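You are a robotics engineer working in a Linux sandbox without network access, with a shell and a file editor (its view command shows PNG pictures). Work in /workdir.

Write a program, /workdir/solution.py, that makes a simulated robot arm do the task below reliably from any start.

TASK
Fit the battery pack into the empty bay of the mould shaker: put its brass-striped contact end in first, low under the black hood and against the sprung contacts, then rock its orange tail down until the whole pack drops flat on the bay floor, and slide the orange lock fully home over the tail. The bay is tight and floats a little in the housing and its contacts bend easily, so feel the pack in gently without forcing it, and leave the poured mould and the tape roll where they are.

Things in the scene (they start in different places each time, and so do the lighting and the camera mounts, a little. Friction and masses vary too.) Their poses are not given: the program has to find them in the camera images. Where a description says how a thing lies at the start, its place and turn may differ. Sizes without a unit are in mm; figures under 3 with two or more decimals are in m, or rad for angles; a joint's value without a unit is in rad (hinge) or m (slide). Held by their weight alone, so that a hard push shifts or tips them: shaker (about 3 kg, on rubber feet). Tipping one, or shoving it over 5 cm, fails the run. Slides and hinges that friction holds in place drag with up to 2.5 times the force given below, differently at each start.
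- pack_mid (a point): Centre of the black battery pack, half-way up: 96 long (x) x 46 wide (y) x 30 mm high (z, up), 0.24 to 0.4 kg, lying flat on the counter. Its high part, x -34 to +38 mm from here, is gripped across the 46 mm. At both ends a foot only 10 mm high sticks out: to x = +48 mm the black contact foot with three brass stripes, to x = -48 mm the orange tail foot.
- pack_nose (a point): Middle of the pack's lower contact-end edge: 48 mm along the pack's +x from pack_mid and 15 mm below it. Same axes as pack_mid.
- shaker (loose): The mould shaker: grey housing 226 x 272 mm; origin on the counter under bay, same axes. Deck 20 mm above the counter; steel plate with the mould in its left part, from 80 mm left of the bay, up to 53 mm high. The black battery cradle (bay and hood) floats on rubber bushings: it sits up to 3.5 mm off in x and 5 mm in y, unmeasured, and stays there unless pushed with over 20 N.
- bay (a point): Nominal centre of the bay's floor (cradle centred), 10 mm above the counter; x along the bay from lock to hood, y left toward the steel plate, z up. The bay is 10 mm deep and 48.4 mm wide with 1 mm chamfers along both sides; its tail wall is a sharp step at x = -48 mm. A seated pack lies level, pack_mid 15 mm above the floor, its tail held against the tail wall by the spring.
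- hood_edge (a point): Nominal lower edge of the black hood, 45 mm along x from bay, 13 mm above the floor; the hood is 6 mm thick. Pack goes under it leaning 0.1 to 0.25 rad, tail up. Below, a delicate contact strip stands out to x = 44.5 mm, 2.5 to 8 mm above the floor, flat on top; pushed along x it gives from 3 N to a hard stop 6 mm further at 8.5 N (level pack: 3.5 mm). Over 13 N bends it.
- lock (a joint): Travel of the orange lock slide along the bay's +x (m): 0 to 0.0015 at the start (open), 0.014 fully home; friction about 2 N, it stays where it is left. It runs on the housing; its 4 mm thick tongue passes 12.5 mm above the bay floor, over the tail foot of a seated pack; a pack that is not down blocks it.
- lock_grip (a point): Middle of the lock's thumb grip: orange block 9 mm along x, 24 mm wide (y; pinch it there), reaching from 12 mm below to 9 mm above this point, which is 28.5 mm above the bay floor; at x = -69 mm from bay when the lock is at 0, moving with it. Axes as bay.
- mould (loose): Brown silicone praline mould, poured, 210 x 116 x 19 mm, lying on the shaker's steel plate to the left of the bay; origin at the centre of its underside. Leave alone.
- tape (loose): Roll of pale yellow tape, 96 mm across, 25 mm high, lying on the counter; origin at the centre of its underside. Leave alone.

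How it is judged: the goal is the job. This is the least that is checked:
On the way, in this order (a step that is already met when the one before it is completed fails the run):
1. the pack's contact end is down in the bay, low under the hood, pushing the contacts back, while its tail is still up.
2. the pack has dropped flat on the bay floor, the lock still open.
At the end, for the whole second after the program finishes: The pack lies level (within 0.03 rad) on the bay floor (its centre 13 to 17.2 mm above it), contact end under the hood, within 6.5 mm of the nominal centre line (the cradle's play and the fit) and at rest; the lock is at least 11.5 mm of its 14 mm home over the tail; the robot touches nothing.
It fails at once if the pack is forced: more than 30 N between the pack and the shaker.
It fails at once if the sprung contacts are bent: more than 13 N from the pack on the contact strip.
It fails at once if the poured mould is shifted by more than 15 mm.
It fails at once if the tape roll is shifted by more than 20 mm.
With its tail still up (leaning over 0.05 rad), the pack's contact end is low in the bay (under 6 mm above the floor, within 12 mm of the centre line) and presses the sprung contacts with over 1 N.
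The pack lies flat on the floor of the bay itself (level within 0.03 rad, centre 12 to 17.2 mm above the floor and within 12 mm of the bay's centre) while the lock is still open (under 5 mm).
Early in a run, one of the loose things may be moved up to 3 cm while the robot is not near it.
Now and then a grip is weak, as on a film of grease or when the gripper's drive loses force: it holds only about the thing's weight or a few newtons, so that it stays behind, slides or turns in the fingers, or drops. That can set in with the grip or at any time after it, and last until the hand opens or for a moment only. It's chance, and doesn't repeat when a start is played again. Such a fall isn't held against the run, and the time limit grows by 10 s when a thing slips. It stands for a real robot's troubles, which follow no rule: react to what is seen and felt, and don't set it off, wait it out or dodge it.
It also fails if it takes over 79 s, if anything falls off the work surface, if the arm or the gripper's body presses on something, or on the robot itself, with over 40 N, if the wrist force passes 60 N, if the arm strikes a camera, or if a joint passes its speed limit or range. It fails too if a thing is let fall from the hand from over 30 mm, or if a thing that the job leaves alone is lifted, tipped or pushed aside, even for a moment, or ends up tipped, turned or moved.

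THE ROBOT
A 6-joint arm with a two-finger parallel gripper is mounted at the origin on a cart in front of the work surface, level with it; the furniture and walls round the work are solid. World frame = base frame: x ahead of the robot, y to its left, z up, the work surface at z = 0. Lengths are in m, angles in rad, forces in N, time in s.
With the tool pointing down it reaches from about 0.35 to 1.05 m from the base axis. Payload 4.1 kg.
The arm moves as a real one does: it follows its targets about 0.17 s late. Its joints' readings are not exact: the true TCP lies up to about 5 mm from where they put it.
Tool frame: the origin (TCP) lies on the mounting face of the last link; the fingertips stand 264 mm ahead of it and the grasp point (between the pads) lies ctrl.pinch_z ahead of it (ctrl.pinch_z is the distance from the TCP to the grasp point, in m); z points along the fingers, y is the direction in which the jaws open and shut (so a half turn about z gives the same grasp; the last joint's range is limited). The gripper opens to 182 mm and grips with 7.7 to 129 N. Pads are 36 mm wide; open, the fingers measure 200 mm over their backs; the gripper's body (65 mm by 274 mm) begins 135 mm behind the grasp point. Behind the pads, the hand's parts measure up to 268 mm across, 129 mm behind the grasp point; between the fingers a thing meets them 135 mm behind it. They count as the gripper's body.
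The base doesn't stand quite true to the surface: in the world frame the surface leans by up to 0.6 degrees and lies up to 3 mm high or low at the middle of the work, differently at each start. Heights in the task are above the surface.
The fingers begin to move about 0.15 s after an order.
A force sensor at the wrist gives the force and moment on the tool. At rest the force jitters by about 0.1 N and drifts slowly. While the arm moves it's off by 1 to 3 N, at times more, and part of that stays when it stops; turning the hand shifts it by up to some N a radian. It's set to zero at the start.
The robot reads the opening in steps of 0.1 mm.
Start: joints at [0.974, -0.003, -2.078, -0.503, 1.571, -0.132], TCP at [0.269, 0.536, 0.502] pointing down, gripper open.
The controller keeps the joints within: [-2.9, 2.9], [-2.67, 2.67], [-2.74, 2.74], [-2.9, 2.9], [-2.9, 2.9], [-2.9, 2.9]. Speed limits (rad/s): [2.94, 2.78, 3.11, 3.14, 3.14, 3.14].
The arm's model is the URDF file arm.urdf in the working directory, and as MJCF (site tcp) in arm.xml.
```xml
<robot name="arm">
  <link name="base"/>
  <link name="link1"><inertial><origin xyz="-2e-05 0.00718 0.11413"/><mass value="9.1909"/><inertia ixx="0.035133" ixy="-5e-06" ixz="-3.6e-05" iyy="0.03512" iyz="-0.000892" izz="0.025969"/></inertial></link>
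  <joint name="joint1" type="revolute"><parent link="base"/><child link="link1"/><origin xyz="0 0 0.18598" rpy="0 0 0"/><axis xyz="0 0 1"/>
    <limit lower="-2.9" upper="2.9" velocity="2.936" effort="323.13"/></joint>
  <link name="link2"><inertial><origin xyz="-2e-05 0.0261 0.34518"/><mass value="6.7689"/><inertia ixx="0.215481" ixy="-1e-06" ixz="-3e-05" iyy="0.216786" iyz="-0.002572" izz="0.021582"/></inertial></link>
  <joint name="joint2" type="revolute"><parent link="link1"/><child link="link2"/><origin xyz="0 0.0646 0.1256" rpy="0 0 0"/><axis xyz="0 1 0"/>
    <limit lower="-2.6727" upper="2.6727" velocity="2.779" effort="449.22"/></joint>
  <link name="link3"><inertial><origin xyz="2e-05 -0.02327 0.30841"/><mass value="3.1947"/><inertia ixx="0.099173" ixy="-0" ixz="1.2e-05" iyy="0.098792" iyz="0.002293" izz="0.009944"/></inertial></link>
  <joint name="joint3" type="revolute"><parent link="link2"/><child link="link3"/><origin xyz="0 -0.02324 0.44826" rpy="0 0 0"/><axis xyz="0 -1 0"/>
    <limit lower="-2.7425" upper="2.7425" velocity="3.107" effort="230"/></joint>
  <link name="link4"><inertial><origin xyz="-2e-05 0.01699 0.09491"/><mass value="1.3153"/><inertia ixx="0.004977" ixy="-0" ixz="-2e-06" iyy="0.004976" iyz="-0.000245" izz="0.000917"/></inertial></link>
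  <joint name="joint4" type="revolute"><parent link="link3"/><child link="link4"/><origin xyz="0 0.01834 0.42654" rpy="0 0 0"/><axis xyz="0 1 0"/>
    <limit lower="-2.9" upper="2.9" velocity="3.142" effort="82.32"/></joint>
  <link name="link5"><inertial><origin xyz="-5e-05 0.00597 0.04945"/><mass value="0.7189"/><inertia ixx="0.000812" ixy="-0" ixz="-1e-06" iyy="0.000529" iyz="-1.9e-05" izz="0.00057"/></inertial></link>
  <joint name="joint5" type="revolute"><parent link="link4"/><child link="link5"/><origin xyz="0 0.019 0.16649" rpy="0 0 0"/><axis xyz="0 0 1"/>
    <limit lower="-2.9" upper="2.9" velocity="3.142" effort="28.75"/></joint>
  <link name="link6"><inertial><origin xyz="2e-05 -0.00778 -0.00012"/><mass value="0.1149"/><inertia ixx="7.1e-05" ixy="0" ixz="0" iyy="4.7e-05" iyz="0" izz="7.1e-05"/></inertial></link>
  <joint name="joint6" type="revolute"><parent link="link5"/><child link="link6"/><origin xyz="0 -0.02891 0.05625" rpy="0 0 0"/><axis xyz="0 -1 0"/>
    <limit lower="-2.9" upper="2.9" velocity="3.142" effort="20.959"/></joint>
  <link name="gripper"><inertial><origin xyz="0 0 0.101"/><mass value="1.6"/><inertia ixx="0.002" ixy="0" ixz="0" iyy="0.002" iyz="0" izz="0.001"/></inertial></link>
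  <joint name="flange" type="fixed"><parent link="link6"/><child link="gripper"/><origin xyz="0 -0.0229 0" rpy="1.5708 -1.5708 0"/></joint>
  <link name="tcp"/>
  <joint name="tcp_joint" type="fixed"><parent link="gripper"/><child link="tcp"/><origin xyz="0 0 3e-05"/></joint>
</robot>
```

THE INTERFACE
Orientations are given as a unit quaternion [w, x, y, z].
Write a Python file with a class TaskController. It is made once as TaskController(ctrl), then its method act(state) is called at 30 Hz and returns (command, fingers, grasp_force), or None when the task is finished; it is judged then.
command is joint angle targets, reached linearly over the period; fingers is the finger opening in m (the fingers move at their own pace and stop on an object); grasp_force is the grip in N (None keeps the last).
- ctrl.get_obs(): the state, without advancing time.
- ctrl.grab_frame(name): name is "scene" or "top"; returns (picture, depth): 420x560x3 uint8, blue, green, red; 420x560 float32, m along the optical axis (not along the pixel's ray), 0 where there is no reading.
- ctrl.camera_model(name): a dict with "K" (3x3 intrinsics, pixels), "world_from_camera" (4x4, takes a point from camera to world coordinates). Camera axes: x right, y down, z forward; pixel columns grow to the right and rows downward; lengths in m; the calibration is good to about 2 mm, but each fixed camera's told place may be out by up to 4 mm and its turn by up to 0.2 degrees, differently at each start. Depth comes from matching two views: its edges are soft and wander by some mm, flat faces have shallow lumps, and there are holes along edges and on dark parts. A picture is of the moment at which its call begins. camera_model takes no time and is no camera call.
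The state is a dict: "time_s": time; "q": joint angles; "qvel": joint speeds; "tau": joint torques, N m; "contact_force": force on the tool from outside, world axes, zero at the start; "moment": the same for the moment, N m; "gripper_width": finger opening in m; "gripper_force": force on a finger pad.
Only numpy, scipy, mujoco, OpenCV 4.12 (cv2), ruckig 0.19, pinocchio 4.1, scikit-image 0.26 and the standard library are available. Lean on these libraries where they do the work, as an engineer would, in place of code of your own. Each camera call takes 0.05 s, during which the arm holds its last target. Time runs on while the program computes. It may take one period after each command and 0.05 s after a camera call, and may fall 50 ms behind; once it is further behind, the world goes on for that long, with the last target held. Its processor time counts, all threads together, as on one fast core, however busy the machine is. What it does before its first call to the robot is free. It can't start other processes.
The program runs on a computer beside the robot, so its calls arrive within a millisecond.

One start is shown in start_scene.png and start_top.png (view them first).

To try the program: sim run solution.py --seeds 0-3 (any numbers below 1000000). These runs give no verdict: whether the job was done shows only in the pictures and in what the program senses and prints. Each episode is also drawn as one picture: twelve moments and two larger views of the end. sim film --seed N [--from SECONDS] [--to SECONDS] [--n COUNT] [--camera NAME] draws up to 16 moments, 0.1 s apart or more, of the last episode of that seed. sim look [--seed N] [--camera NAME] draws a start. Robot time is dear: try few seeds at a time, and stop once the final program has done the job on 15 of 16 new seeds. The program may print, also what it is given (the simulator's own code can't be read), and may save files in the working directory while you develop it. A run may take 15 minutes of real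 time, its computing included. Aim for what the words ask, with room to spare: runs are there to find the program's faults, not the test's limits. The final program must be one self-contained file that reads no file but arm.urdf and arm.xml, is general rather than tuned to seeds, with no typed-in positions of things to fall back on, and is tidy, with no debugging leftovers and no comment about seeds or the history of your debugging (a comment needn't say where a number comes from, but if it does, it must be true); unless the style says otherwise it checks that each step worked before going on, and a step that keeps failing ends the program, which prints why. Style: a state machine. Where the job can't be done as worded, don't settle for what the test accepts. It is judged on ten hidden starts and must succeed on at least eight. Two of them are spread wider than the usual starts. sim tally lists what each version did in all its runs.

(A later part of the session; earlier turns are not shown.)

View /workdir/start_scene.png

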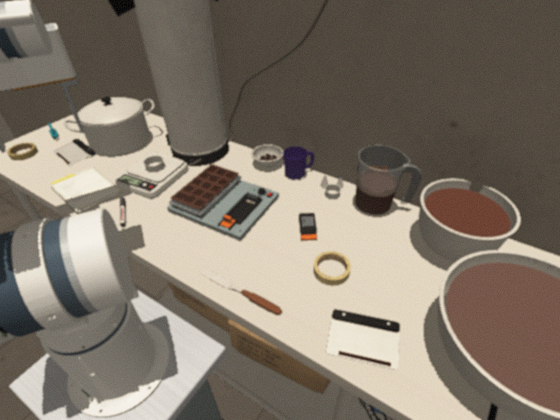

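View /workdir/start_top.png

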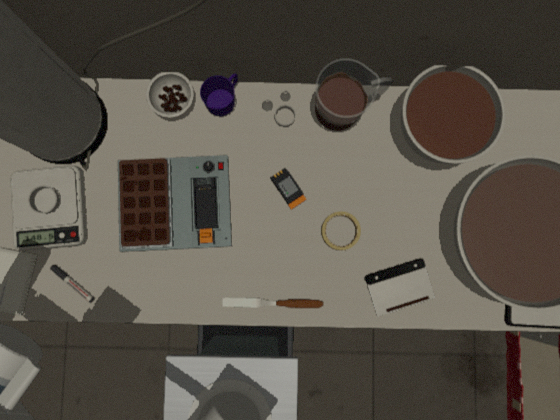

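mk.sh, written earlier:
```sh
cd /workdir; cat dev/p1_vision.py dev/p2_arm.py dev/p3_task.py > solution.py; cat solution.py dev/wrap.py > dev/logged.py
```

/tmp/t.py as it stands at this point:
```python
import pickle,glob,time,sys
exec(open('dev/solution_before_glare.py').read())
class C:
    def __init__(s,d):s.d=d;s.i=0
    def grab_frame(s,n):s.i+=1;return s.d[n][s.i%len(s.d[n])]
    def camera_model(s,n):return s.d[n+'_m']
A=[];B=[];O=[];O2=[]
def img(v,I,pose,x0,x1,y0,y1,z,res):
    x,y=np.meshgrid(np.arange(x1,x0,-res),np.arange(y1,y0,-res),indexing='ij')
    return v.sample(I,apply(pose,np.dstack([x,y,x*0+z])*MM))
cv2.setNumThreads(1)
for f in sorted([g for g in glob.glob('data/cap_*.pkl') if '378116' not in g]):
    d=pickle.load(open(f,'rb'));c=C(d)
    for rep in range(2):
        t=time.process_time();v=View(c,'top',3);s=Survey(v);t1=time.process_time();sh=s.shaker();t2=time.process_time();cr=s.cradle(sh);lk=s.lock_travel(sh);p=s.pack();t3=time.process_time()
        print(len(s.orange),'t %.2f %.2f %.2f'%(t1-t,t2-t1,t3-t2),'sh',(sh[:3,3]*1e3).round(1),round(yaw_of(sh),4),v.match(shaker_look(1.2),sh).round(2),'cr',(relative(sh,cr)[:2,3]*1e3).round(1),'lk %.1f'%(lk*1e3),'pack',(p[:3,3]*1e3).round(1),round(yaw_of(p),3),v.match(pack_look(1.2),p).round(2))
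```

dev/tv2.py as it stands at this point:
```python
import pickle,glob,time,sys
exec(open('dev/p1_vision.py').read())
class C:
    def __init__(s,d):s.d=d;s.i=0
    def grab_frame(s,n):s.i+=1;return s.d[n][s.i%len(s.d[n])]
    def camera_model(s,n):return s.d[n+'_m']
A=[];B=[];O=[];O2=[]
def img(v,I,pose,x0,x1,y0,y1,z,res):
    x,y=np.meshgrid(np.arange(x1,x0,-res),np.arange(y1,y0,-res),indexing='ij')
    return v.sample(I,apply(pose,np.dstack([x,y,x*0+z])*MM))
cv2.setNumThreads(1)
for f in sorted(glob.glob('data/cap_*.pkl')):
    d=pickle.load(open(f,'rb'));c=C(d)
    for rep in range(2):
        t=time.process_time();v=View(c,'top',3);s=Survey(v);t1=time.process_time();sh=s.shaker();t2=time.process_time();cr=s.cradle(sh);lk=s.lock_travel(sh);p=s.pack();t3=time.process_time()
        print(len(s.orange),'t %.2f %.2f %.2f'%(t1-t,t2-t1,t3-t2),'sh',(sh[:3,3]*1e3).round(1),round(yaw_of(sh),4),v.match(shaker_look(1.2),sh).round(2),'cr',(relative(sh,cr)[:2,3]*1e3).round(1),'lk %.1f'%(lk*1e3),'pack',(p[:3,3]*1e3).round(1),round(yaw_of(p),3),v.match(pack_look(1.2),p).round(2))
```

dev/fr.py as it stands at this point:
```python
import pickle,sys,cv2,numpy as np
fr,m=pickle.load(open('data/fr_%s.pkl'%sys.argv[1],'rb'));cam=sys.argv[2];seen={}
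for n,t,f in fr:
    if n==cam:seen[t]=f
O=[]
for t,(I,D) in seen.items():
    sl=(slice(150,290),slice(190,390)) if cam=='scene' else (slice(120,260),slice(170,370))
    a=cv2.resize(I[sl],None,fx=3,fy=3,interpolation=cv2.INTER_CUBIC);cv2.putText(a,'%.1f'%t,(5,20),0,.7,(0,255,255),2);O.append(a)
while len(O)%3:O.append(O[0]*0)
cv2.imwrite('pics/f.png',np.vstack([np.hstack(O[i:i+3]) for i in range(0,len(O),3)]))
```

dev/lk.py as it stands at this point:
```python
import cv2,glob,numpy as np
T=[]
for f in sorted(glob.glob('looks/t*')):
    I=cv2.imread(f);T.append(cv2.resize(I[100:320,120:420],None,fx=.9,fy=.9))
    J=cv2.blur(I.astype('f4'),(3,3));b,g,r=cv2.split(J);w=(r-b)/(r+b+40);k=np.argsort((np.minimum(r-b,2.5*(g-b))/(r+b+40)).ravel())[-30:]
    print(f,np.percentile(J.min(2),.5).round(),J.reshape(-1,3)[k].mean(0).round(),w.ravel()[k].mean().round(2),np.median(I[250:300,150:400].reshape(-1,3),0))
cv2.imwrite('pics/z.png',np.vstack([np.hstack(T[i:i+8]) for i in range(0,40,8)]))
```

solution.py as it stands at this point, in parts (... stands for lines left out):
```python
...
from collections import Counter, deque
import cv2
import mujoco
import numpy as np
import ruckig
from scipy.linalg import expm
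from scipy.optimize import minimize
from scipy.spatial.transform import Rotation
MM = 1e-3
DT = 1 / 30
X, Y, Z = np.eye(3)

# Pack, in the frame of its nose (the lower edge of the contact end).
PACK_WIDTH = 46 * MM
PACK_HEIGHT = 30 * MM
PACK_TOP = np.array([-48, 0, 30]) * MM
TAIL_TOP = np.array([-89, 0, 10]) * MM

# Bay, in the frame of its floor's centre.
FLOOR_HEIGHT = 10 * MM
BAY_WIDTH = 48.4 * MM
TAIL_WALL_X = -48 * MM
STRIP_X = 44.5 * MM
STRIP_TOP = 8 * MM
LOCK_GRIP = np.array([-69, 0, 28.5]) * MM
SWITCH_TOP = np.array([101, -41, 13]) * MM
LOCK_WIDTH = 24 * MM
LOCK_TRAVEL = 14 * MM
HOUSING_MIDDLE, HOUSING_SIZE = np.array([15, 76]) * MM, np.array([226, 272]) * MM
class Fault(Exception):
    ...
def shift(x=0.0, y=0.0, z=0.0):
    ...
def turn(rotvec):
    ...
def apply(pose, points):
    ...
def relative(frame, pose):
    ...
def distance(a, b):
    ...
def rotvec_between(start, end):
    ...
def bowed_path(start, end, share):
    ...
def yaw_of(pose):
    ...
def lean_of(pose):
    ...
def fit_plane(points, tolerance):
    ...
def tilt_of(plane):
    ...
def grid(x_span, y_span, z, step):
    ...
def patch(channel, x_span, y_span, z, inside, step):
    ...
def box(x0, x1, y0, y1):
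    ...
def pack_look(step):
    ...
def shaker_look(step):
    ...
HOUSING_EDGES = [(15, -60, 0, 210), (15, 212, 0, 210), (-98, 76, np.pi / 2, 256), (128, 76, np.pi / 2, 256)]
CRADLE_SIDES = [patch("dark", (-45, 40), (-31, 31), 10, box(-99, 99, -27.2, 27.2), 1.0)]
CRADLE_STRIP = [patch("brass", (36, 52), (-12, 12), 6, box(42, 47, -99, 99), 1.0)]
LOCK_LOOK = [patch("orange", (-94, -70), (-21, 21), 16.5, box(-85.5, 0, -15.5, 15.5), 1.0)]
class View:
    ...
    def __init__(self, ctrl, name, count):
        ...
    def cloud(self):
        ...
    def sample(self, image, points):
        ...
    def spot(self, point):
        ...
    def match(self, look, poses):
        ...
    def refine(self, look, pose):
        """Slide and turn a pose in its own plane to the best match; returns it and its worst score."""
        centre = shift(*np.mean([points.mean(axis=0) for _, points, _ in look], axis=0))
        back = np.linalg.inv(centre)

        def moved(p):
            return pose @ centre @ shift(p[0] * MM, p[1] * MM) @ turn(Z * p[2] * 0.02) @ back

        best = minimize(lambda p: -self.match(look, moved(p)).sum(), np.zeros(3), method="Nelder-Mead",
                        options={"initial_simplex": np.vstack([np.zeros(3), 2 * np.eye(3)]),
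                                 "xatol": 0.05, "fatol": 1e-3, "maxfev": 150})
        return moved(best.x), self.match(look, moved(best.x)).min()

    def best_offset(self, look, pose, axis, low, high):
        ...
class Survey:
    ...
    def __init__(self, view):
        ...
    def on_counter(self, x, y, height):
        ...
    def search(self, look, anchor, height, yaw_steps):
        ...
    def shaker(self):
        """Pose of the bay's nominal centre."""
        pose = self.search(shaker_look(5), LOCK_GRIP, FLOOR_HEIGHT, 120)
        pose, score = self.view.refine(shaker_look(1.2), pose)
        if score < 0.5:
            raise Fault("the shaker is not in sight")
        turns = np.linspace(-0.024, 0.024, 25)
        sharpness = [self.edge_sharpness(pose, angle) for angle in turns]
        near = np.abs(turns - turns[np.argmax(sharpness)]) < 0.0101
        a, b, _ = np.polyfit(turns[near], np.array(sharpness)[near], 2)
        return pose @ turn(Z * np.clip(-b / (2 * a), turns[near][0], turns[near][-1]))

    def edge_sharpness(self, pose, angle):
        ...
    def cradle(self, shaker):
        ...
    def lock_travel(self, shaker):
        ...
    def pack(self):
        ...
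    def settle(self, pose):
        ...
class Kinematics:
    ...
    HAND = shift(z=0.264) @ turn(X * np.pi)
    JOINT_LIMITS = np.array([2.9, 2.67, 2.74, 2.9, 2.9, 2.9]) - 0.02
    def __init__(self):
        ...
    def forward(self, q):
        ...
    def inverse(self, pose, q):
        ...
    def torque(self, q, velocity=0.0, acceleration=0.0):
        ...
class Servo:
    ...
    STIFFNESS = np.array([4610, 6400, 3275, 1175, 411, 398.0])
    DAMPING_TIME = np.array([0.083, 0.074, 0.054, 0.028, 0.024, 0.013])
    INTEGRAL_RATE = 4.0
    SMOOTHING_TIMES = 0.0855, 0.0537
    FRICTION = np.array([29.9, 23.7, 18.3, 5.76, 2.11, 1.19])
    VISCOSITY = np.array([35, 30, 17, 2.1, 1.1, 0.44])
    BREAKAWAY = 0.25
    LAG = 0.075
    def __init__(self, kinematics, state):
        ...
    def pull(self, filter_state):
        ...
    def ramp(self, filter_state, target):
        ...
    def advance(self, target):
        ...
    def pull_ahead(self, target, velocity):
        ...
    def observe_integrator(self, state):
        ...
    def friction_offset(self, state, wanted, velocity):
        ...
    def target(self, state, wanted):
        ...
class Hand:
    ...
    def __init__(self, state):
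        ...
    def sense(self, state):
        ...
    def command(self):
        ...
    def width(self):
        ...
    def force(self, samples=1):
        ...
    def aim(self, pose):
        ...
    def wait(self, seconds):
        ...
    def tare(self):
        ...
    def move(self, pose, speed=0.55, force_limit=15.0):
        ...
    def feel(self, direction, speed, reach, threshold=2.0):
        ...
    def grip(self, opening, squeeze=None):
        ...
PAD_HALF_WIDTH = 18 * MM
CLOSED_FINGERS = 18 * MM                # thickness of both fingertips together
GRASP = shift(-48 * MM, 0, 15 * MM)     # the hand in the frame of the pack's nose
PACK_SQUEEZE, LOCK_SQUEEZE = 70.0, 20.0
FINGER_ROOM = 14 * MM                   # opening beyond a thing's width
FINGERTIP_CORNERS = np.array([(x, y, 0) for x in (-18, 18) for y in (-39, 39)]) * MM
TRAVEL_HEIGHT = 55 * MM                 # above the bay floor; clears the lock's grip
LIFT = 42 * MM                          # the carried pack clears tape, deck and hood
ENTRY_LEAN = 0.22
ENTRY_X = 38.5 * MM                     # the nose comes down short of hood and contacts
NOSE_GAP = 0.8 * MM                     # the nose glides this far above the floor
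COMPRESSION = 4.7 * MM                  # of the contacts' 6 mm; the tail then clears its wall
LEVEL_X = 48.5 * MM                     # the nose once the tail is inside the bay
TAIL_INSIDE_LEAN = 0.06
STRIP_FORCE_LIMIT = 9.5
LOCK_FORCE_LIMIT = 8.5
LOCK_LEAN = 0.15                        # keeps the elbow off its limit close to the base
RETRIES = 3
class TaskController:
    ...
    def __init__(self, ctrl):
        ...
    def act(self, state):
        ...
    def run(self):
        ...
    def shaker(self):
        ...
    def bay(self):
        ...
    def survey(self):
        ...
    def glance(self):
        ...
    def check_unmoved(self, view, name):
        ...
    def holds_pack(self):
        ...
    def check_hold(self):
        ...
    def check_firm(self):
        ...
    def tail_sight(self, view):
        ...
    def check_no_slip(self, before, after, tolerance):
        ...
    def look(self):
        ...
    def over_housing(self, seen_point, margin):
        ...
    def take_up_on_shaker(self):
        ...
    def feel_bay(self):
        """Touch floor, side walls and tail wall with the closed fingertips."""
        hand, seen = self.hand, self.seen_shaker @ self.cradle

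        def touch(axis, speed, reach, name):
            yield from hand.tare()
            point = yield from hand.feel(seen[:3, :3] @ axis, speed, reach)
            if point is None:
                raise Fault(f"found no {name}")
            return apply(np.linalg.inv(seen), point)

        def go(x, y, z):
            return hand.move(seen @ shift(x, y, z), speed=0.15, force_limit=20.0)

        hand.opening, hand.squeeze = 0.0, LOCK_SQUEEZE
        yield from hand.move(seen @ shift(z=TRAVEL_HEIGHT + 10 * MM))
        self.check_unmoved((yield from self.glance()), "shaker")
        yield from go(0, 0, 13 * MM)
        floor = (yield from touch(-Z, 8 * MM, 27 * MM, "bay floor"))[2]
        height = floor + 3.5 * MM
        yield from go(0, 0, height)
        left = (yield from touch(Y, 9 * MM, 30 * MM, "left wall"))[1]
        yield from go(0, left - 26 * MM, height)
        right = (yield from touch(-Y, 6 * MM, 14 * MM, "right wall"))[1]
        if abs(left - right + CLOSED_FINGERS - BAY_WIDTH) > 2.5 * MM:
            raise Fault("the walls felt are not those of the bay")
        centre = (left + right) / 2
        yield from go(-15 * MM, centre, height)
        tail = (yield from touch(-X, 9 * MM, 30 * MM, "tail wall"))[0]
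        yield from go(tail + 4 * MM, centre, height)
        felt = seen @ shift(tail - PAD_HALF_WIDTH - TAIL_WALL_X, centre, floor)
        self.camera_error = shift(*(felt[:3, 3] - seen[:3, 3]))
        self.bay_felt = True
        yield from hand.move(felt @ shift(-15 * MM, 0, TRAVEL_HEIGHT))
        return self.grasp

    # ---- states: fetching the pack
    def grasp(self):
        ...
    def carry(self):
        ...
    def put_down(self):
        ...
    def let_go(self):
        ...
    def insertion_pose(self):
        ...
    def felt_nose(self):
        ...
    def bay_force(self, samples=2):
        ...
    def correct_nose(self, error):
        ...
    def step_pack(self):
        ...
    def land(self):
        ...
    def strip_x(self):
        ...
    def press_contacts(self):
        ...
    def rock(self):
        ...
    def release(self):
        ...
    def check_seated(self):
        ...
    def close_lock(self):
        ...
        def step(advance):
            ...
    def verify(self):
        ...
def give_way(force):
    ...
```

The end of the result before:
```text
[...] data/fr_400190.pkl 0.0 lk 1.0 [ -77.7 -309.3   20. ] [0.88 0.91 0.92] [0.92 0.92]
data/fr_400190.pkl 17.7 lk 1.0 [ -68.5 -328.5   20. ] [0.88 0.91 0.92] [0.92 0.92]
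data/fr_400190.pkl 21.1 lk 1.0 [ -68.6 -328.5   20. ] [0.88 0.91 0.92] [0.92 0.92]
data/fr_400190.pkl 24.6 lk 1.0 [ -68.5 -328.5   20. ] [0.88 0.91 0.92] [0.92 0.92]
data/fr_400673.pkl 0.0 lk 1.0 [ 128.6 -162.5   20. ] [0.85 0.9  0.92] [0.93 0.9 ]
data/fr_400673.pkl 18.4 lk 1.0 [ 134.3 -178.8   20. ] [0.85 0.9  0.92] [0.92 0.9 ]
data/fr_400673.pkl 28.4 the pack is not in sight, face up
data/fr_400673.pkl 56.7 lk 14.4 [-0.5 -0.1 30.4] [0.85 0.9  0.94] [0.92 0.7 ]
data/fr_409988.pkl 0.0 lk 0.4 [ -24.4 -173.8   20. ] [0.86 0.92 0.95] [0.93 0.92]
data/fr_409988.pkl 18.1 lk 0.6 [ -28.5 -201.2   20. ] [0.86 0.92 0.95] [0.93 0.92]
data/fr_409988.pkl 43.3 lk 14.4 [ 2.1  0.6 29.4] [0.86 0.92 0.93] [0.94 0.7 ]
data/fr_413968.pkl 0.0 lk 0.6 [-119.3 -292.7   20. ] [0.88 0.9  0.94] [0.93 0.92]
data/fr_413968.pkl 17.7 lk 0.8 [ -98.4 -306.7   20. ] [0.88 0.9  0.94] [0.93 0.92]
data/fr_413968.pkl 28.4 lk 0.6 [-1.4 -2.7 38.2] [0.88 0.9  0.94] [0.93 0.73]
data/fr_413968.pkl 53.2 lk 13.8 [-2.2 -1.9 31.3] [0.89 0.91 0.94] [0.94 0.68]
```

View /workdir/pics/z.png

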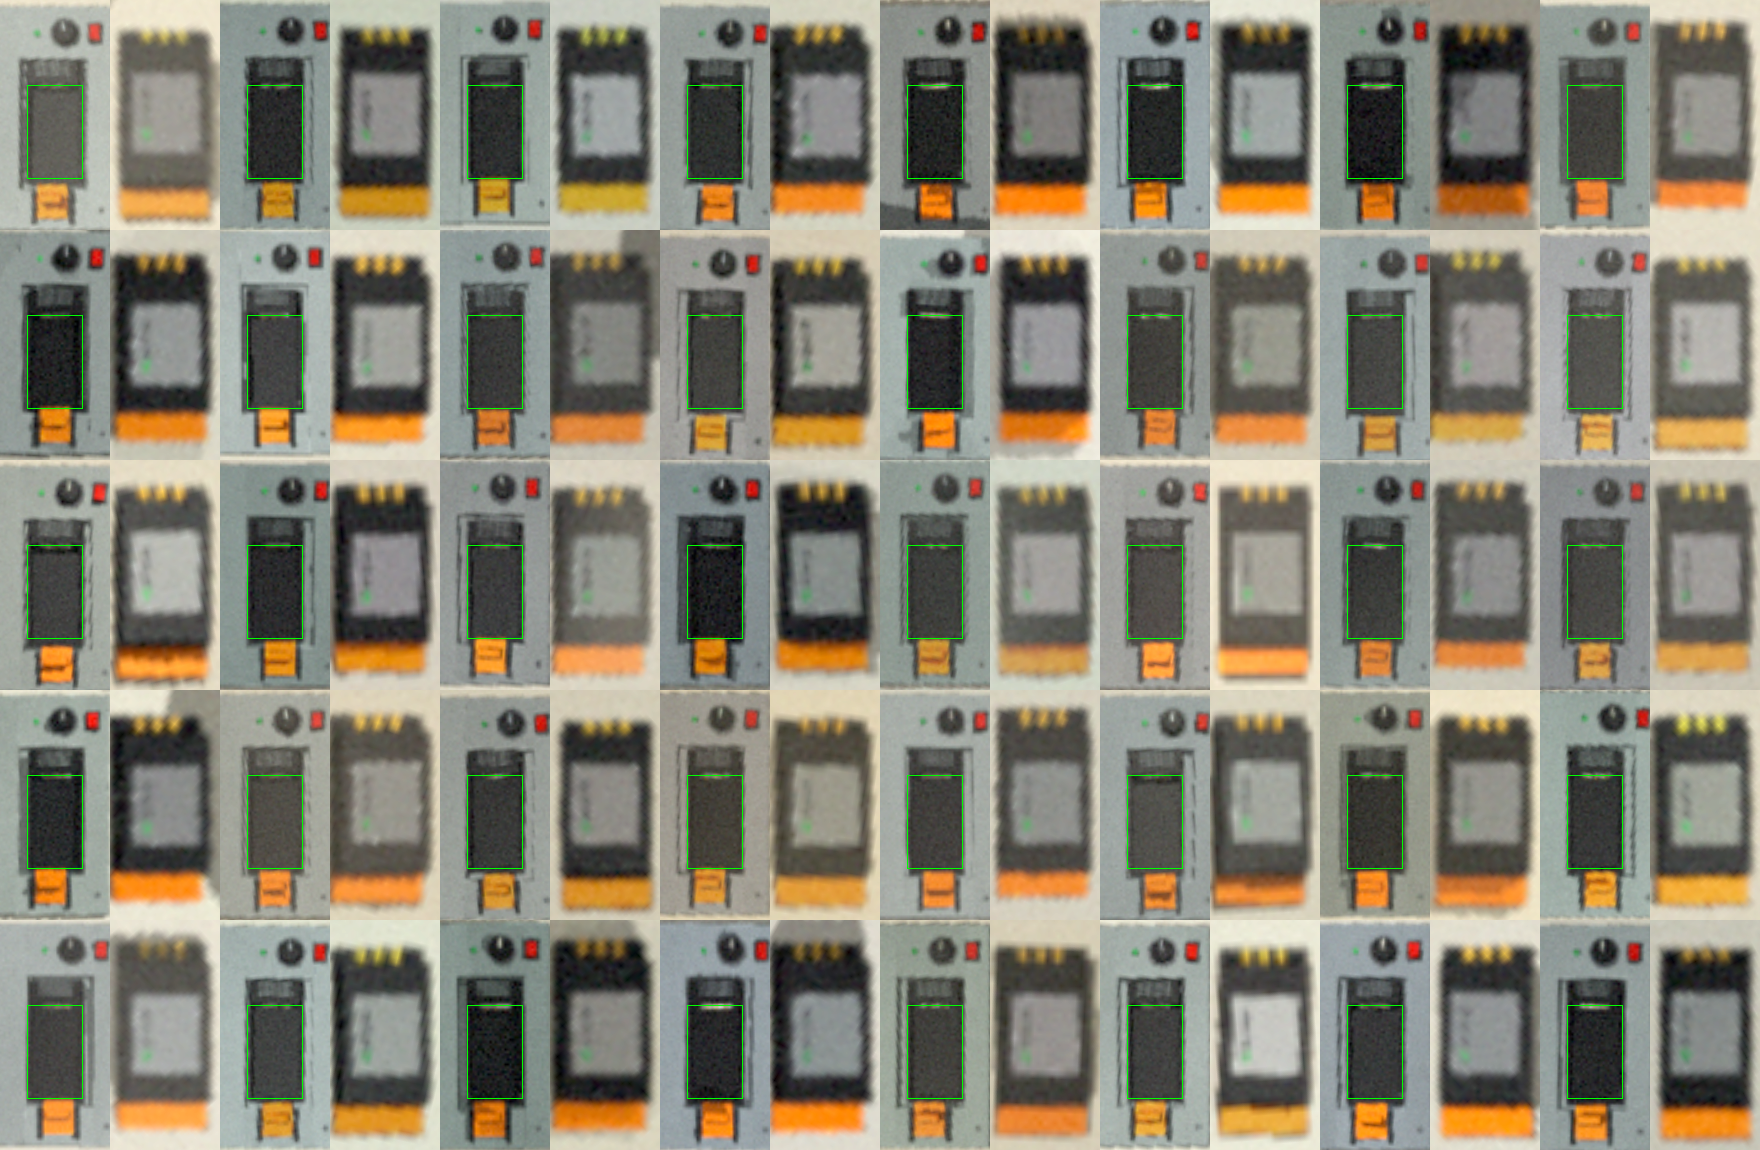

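```bash
cd /workdir && cat > /tmp/t.py <<'E'
import pickle,glob
class C:
    def __init__(s,fr,m):s.fr=list(fr);s.m=m
    def grab_frame(s,n):return s.fr.pop(0)
    def camera_model(s,n):return s.m
O=[]
for src in('dev/solution_before_glare.py','dev/p1_vision.py'):
  exec(open(src).read())
  for f,t0 in(('400673',28.4),('388963',28.0),('374982',42.9)):
    fr,mm=pickle.load(open('data/fr_%s.pkl'%f,'rb'))
    g=[x for n,t,x in fr if n=='top' and round(t,1)==t0]
    v=View(C(g,mm['top']),'top',len(g));s=Survey(v);sh=s.shaker()
    p=s.search(pack_look(5),TAIL_TOP,.005,48);print(f,(apply(relative(sh,p),PACK_TOP)*1e3).round(1),round(yaw_of(p),2),v.match(pack_look(5),p).round(2))
    p,_=v.refine(pack_look(2),p)
    for _ in range(2):p,sc=v.refine(pack_look(1.2),s.settle(p))
    print('   ',(apply(relative(sh,p),PACK_TOP)*1e3).round(1),round(yaw_of(p),2),v.match(pack_look(1.2),p).round(2))
    x,y=np.meshgrid(np.arange(130,-130,-.6),np.arange(130,-130,-.6),indexing='ij');P=apply(sh,np.dstack([x,y,x*0+20])*MM)
    if 'p1' in src:O.append(np.vstack([v.sample(np.mean([a for a,_ in g],0).astype('f4'),P)*1.5,np.dstack([v.sample(v.channels['orange'],P)*500]*3)]))
cv2.imwrite('pics/z.png',np.clip(np.hstack(O),0,255).astype('u1'))
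E
python /tmp/t.py
```

View /workdir/pics/z.png

```text
400673 [ 31.5 -44.8  25. ] -0.26 [0.82 0.8 ]
    [ 28.5 -48.7  40. ] -0.24 [0.94 0.91]
388963 [-61.5  49.4  25. ] 1.57 [0.5  0.46]
    [-66.4  50.3  20. ] 1.72 [0.45 0.43]
374982 [ 2.1  1.9 25. ] -0.13 [0.97 0.55]
    [ 3.5  1.4 31.5] -0.2 [0.91 0.69]
400673 [ 32.9 -48.4  25. ] 2.88 [0.97 0.7 ]
    [ 31.4 -49.   40.2] 2.89 [0.93 0.53]
388963 [-61.5  49.3  25. ] 1.57 [0.5  0.46]
    [-65.9  50.2  20. ] 1.67 [0.44 0.45]
374982 [ 1.9  1.6 25. ] -0.13 [0.97 0.57]
    [ 2.1  1.  31.6] -0.2 [0.95 0.61]
```

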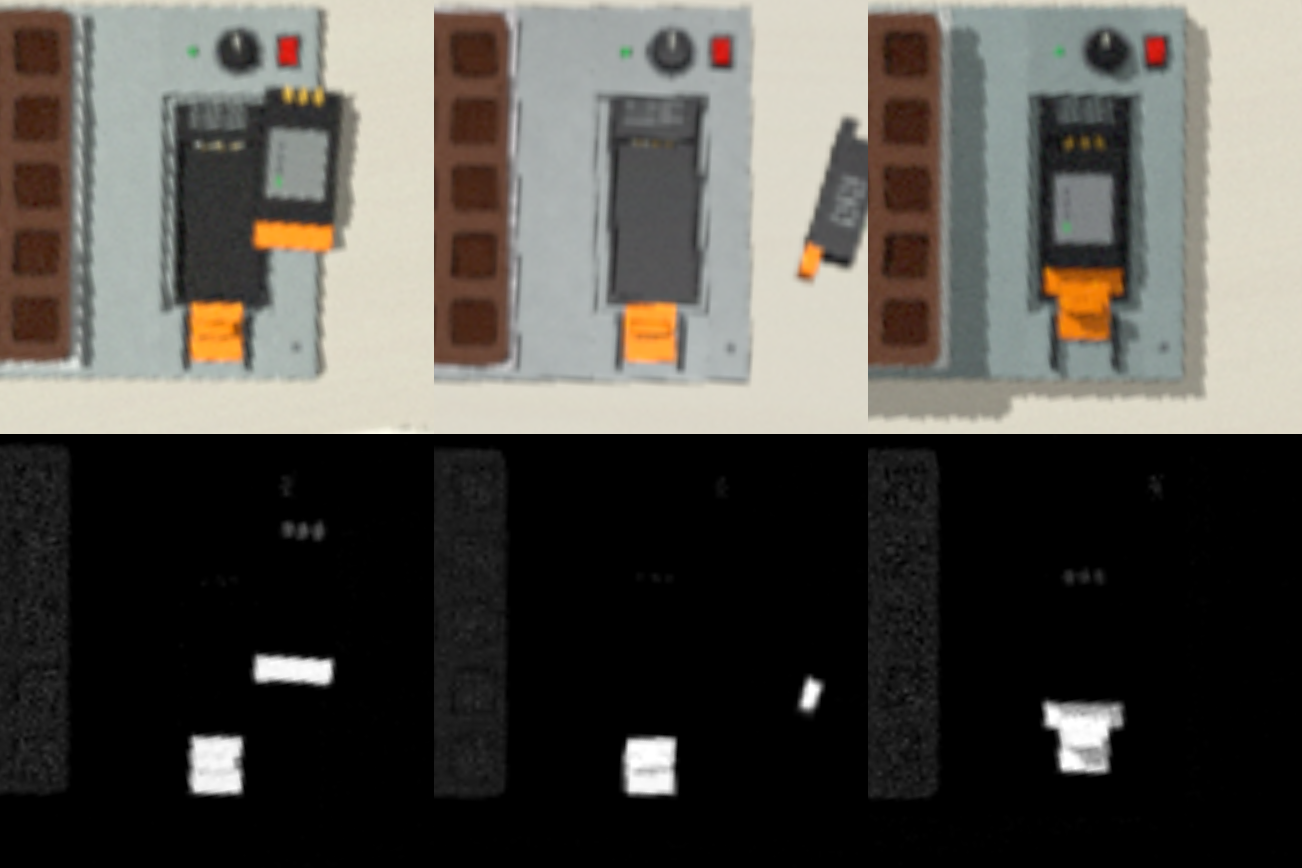

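```bash
cd /workdir && python - <<'E'
exec(open('dev/ed.py').read())
sub('dev/p1_vision.py',[
('returns it and its worst score."""','returns it and its mean score."""'),
('self.match(look, moved(best.x)).min()','self.match(look, moved(best.x)).mean()'),
('if score < 0.5:','if score < 0.65:'),
('''        for _ in range(2):
            pose, score = self.view.refine(pack_look(1.2), self.settle(pose))
        if score < 0.6:
''','''        # The brass stripes can pass for the tail, so take the end that is more orange.
        tail = grid((-94, -84), (-20, 20), 10, 2.0) * MM
        pose = max(pose, pose @ shift(2 * LABEL_X) @ turn(Z * np.pi),
                   key=lambda pose: self.view.sample(self.view.channels["orange"], apply(pose, tail)).mean())
        for _ in range(2):
            pose, score = self.view.refine(pack_look(1.2), self.settle(pose))
        if score < 0.65:
'''),
('TAIL_TOP = np.array([-89, 0, 10]) * MM\n','TAIL_TOP = np.array([-89, 0, 10]) * MM\nLABEL_X = -45 * MM\n')])
E
python dev/tl.py | tail -32; python dev/tv2.py | cut -c1-200; sh dev/mk.sh; awk 'length>120' solution.py; sim run dev/logged.py --seeds 100
```

```text
t235 471 [0.85 0.92 0.88] [0.92 0.91] cr [ 1.4 -4.8] lk 2.4
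t236 465 [0.89 0.93 0.94] [0.9  0.92] cr [ 2.6 -4.4] lk 4.4
t237 523 [0.83 0.93 0.96] [0.93 0.92] cr [ 1.2 -3. ] lk -0.2
t238 285 [0.82 0.9  0.91] [0.93 0.9 ] cr [ 2.6 -3.2] lk 0.2
data/fr_374756.pkl 0.0 lk 1.8 [ -50.1 -437.2   20. ] [0.85 0.92 0.95] [0.91 0.91]
data/fr_374756.pkl 18.2 lk 1.8 [ -64.2 -429.5   20. ] [0.85 0.92 0.95] [0.91 0.91]
data/fr_374756.pkl 44.6 lk 14.4 [-1.6 -3.1 32.9] [0.86 0.92 0.96] [0.93 0.67]
data/fr_374982.pkl 0.0 lk 0.4 [  35.  -239.1   20. ] [0.78 0.9  0.93] [0.92 0.91]
data/fr_374982.pkl 17.7 lk 0.6 [  22.3 -215.4   20. ] [0.78 0.89 0.92] [0.93 0.91]
data/fr_374982.pkl 42.9 lk 13.8 [ 2.1  1.  31.6] [0.77 0.87 0.88] [0.95 0.61]
data/fr_384761.pkl 0.0 lk 1.0 [  54.9 -136.6   20. ] [0.8  0.89 0.93] [0.91 0.9 ]
data/fr_384761.pkl 18.5 lk 1.0 [  67.9 -124.3   20. ] [0.8  0.89 0.93] [0.91 0.9 ]
data/fr_384761.pkl 34.7 lk 0.2 [-1.7 -3.1 36.8] [0.79 0.88 0.93] [0.91 0.73]
data/fr_384761.pkl 63.5 lk 14.2 [ 0.4 -2.7 31.1] [0.78 0.89 0.93] [0.91 0.66]
data/fr_388963.pkl 0.0 lk 0.8 [  28.9 -125.7   20. ] [0.83 0.89 0.93] [0.92 0.91]
data/fr_388963.pkl 18.2 lk 0.8 [  49.3 -134.8   20. ] [0.83 0.89 0.93] [0.92 0.9 ]
data/fr_388963.pkl 28.0 the pack is not in sight, face up
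data/fr_400190.pkl 0.0 lk 1.0 [ -77.7 -309.3   20. ] [0.88 0.91 0.92] [0.92 0.92]
data/fr_400190.pkl 17.7 lk 1.0 [ -68.5 -328.5   20. ] [0.88 0.91 0.92] [0.92 0.92]
data/fr_400190.pkl 21.1 lk 1.0 [ -68.6 -328.5   20. ] [0.88 0.91 0.92] [0.92 0.92]
data/fr_400190.pkl 24.6 lk 1.0 [ -68.5 -328.5   20. ] [0.88 0.91 0.92] [0.92 0.92]
data/fr_400673.pkl 0.0 lk 1.0 [ 128.6 -162.5   20. ] [0.85 0.9  0.92] [0.93 0.9 ]
data/fr_400673.pkl 18.4 lk 1.0 [ 134.3 -178.8   20. ] [0.85 0.9  0.92] [0.92 0.9 ]
data/fr_400673.pkl 28.4 lk 1.0 [ 28.3 -48.7  40. ] [0.83 0.87 0.92] [0.95 0.92]
data/fr_400673.pkl 56.7 lk 14.4 [-0.5 -0.1 30.4] [0.85 0.9  0.94] [0.92 0.7 ]
data/fr_409988.pkl 0.0 lk 0.4 [ -24.4 -173.8   20. ] [0.86 0.92 0.95] [0.93 0.92]
data/fr_409988.pkl 18.1 lk 0.6 [ -28.5 -201.2   20. ] [0.86 0.92 0.95] [0.93 0.92]
data/fr_409988.pkl 43.3 lk 14.4 [ 2.1  0.6 29.4] [0.86 0.92 0.93] [0.94 0.7 ]
data/fr_413968.pkl 0.0 lk 0.6 [-119.3 -292.7   20. ] [0.88 0.9  0.94] [0.93 0.92]
data/fr_413968.pkl 17.7 lk 0.8 [ -98.4 -306.7   20. ] [0.88 0.9  0.94] [0.93 0.92]
data/fr_413968.pkl 28.4 lk 0.6 [-1.4 -2.7 38.2] [0.88 0.9  0.94] [0.93 0.73]
data/fr_413968.pkl 53.2 lk 13.8 [-2.2 -1.9 31.3] [0.89 0.91 0.94] [0.94 0.68]
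418 t 0.05 0.18 0.11 sh [545.5  93.5   9. ] -0.1634 [0.82 0.92 0.93] cr [ 3.  -1.8] lk 0.4 pack [ 6.242e+02 -3.083e+02 -6.000e-01] -0.53 [0.94 0.93]
416 t 0.03 0.15 0.13 sh [545.6  93.5   9.1] -0.1634 [0.82 0.92 0.93] cr [ 3.  -1.8] lk 0.2 pack [ 624.2 -308.2   -0.7] -0.528 [0.94 0.92]
262 t 0.04 0.15 0.13 sh [545.2  21.3   5.1] -0.0711 [0.86 0.91 0.93] cr [ 2.8 -4.2] lk 0.6 pack [ 582.2 -130.6   -6.3] 0.022 [0.92 0.91]
261 t 0.04 0.10 0.08 sh [545.4  21.4   4.9] -0.0712 [0.85 0.91 0.94] cr [ 2.6 -4.4] lk 0.6 pack [ 582.3 -130.6   -6.4] 0.022 [0.92 0.91]
477 t 0.03 0.15 0.12 sh [524.7  -1.1  13.7] -0.1424 [0.81 0.89 0.93] cr [ 0.2 -3.8] lk 1.2 pack [ 605.6 -158.3    2.5] -0.303 [0.91 0.9 ]
479 t 0.03 0.15 0.12 sh [524.8  -1.1  13.8] -0.1423 [0.8  0.89 0.93] cr [ 0.2 -3.8] lk 1.0 pack [ 605.6 -158.3    2.7] -0.302 [0.91 0.9 ]
493 t 0.03 0.19 0.21 sh [558.6 -65.4   7.8] 0.047 [0.83 0.88 0.93] cr [ 1.8 -1.8] lk 0.8 pack [ 640.8 -197.5   -1.5] -0.165 [0.92 0.91]
491 t 0.04 0.23 0.12 sh [558.6 -65.4   7.8] 0.0468 [0.83 0.89 0.93] cr [ 1.8 -1.8] lk 0.8 pack [ 640.7 -197.6   -1.5] -0.167 [0.92 0.91]
533 t 0.03 0.15 0.12 sh [491.2  13.9  14.4] -0.1739 [0.85 0.9  0.93] cr [-0.8 -2. ] lk 1.0 pack [ 637.2 -175.5    3.2] -0.149 [0.92 0.9 ]
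535 t 0.03 0.15 0.13 sh [491.   13.9  14.5] -0.1739 [0.85 0.91 0.92] cr [-0.8 -1.8] lk 1.0 pack [ 637.1 -175.4    3.3] -0.147 [0.93 0.9 ]
496 t 0.03 0.22 0.17 sh [511.4 -64.2   9.9] -0.1494 [0.88 0.9  0.93] cr [-1.2  1.4] lk 1.4 pack [ 5.039e+02 -2.560e+02  2.000e-01] 0.242 [0.91 0.92]
494 t 0.03 0.23 0.12 sh [511.3 -64.3  10. ] -0.1494 [0.88 0.9  0.93] cr [-1.2  1.4] lk 1.4 pack [ 5.039e+02 -2.559e+02  3.000e-01] 0.242 [0.91 0.92]
511 t 0.03 0.15 0.12 sh [518.1 -46.9   7.1] 0.1844 [0.88 0.91 0.94] cr [-0.8 -1.8] lk 0.6 pack [ 501.1 -367.2   -3.2] -0.228 [0.93 0.92]
512 t 0.03 0.15 0.12 sh [518.2 -46.7   7.1] 0.1843 [0.88 0.9  0.95] cr [-1.  -1.8] lk 0.6 pack [ 501.2 -367.    -3.3] -0.225 [0.93 0.92]
seed 100: ran (46.53 s, 0.68 s of it while the program computed)
  peaks (forces smoothed over 0.04 s; joint_speed as a share of its limit): {'wrist_N': 17.99, 'joint_speed': 0.42}
  printed:
       shaker [545.5  93.5   8.9] -0.1634 lock 0.4
       spot [3.1 2.8 3.9]
       spot [2.6 0.2 2.2]
       spot [-0.1  0.3  0.1]
       feel 5.3 [-0. -0. -1.] [ 0.44  0.58 -0.71]
       feel 8.3 [ 0.2  1.  -0. ] [-0.12 19.94  2.7 ]
       feel 10.2 [-0.2 -1.   0. ] [ -0.65 -10.8    2.31]
       feel 13.0 [-1.   0.2  0. ] [-30.22   4.64   3.  ]
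       spot [ 1.6 15.8  9.4]
    15.8 s, grasp: the pack has moved
       pack in bay [ 147.2 -361.6  -10.1] [ 0.     0.    -0.367]
       shaker [545.5  93.6   9. ] -0.1633 lock 0.4
       spot [3.  2.8 3.8]
       spot [ 2.6 -0.2  1.9]
       spot [-0.4  0.4 -0.1]
       spot [-0.7 -1.1 -1.1]
       spot [-0.8 -1.3 -1.3]
       spot [-1.1 -2.4 -2.1]
       spot [0.1 0.1 0.1]
       correct [0.   0.   0.16] y 0.00
       correct [0.03 0.   0.  ] y 0.00
       pack in bay [47.   0.8  1.9] [-0.029 -0.037 -0.015]
       shaker [545.5  93.6   8.9] -0.1634 lock 13.8
    The pack is seated and the lock is home.
       feel_bay 0.0 [ 8  7 16] | grasp 14.3 [3 4 2] | look 15.8 [3 4 5] | grasp 19.1 [4 3 3] | carry 23.5 [3 3 7] | land 26.7 [1 1 5] | press_contacts 30.2 [6 2 1] | rock 32.0 [7 2 3] | release 35.9 [9 2 9] | close_lock 37.1 [11 18 11] | verify 42.2 [3 3 3] | end 44.8 [2 1 0] id 378116
       camerr [ 0.5  4.5 -0.7] cradle [ 3.  -1.8]
seed 100 drawn, picture: /workdir/pics/film_31_100.png
1 run
```

```bash
cd /workdir && for s in 200 201 210 213 214 205; do sim look --seed $s --camera scene | tail -1; done; ls -t pics | head -8
```

View /workdir/pics/film_31_100.png

```text
picture: /workdir/pics/look_42.png
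picture: /workdir/pics/look_43.png
picture: /workdir/pics/look_44.png
picture: /workdir/pics/look_45.png
picture: /workdir/pics/look_46.png
picture: /workdir/pics/look_47.png
look_47.png
look_46.png
look_45.png
look_44.png
look_43.png
look_42.png
film_31_100.png
z.png
```

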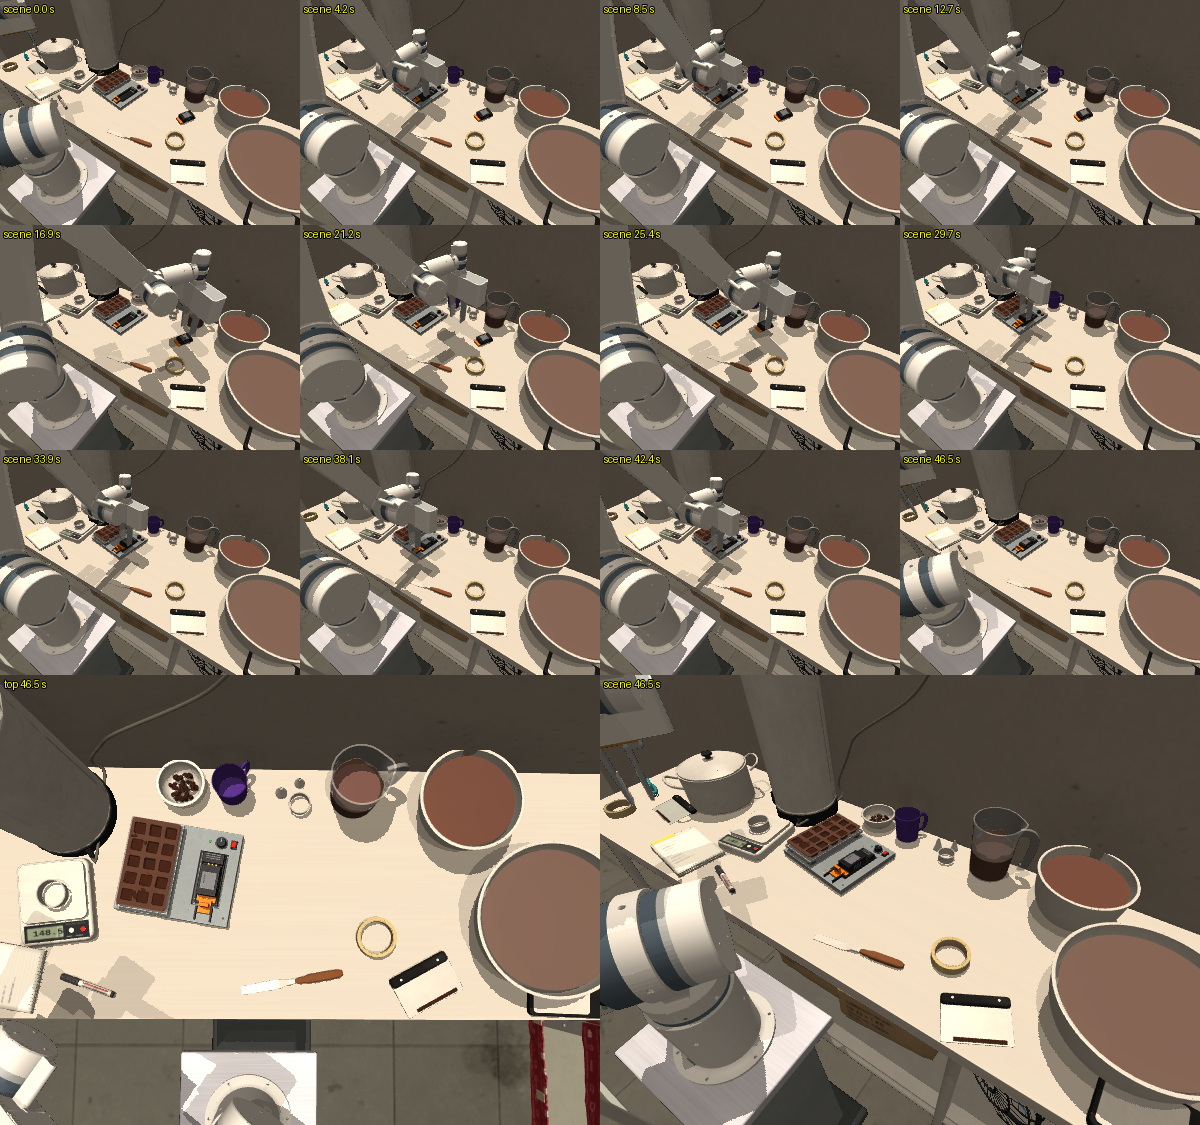

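```bash
cd /workdir && cat > /tmp/t.py <<'E'
import cv2,numpy as np
O=[]
for i in range(42,48):
    I=cv2.imread(f'pics/look_{i}.png');I=I[140:300,190:410].astype('f4');b,g,r=cv2.split(I)
    red=cv2.GaussianBlur(np.clip((r-g)/(r+g+40),0,.55),(0,0),.7);red-=np.median(red)
    a=np.vstack([I*1.4,np.dstack([red/.32*255]*3),np.dstack([(red>.08)*255.]*3)])
    O.append(cv2.resize(a,None,fx=1.5,fy=1.5))
cv2.imwrite('pics/z.png',np.clip(np.hstack(O),0,255).astype('u1'))
E
python /tmp/t.py
```

View /workdir/pics/z.png

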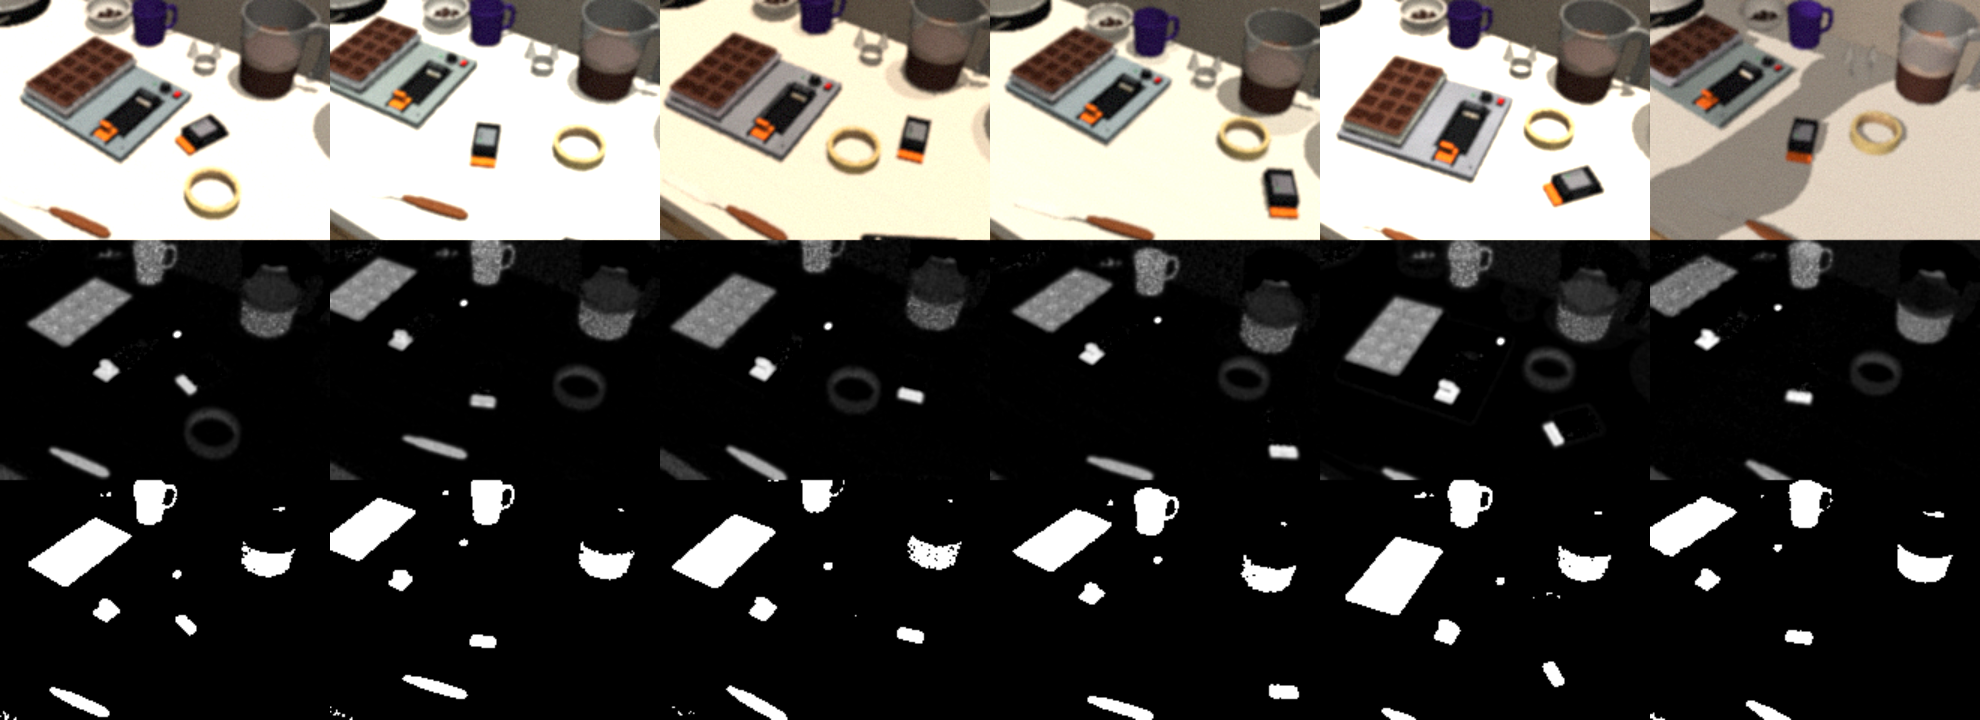

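```bash
cd /workdir && python - <<'E'
exec(open('dev/ed.py').read())
sub('dev/p3_task.py',[('''        yield from hand.move(felt @ shift(-15 * MM, 0, TRAVEL_HEIGHT))
        return self.grasp
''','''        yield from hand.move(felt @ shift(-15 * MM, 0, TRAVEL_HEIGHT))
        # A pack that the scene camera cannot watch may have been moved meanwhile.
        return self.look if self.spots["pack"] is None else self.grasp
''')])
E
sh dev/mk.sh; sim run solution.py --seeds 300-303
```

```text
seed 300: ran (43.5 s, 0.45 s of it while the program computed)
  peaks (forces smoothed over 0.04 s; joint_speed as a share of its limit): {'wrist_N': 14.6, 'joint_speed': 0.42}
  printed:
    14.3 s, grasp: the pack has moved
    The pack is seated and the lock is home.
seed 301: ran (45.07 s, 0.75 s of it while the program computed)
  peaks (forces smoothed over 0.04 s; joint_speed as a share of its limit): {'wrist_N': 13.21, 'joint_speed': 0.44}
  printed:
    15.3 s, grasp: the pack has moved
    The pack is seated and the lock is home.
seed 302: ran (46.68 s, 0.82 s of it while the program computed)
  peaks (forces smoothed over 0.04 s; joint_speed as a share of its limit): {'wrist_N': 16.23, 'joint_speed': 0.57}
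  printed:
    16.1 s, grasp: the pack has moved
    The pack is seated and the lock is home.
seed 303: ran (50.03 s, 0.68 s of it while the program computed)
  peaks (forces smoothed over 0.04 s; joint_speed as a share of its limit): {'wrist_N': 12.54, 'joint_speed': 0.51}
  printed:
    16.0 s, grasp: the pack has moved
    The pack is seated and the lock is home.
seed 300 drawn, picture: /workdir/pics/film_35_300.png
seed 301 drawn, picture: /workdir/pics/film_35_301.png
seed 302 drawn, picture: /workdir/pics/film_35_302.png
seed 303 drawn, picture: /workdir/pics/film_35_303.png
4 run
```

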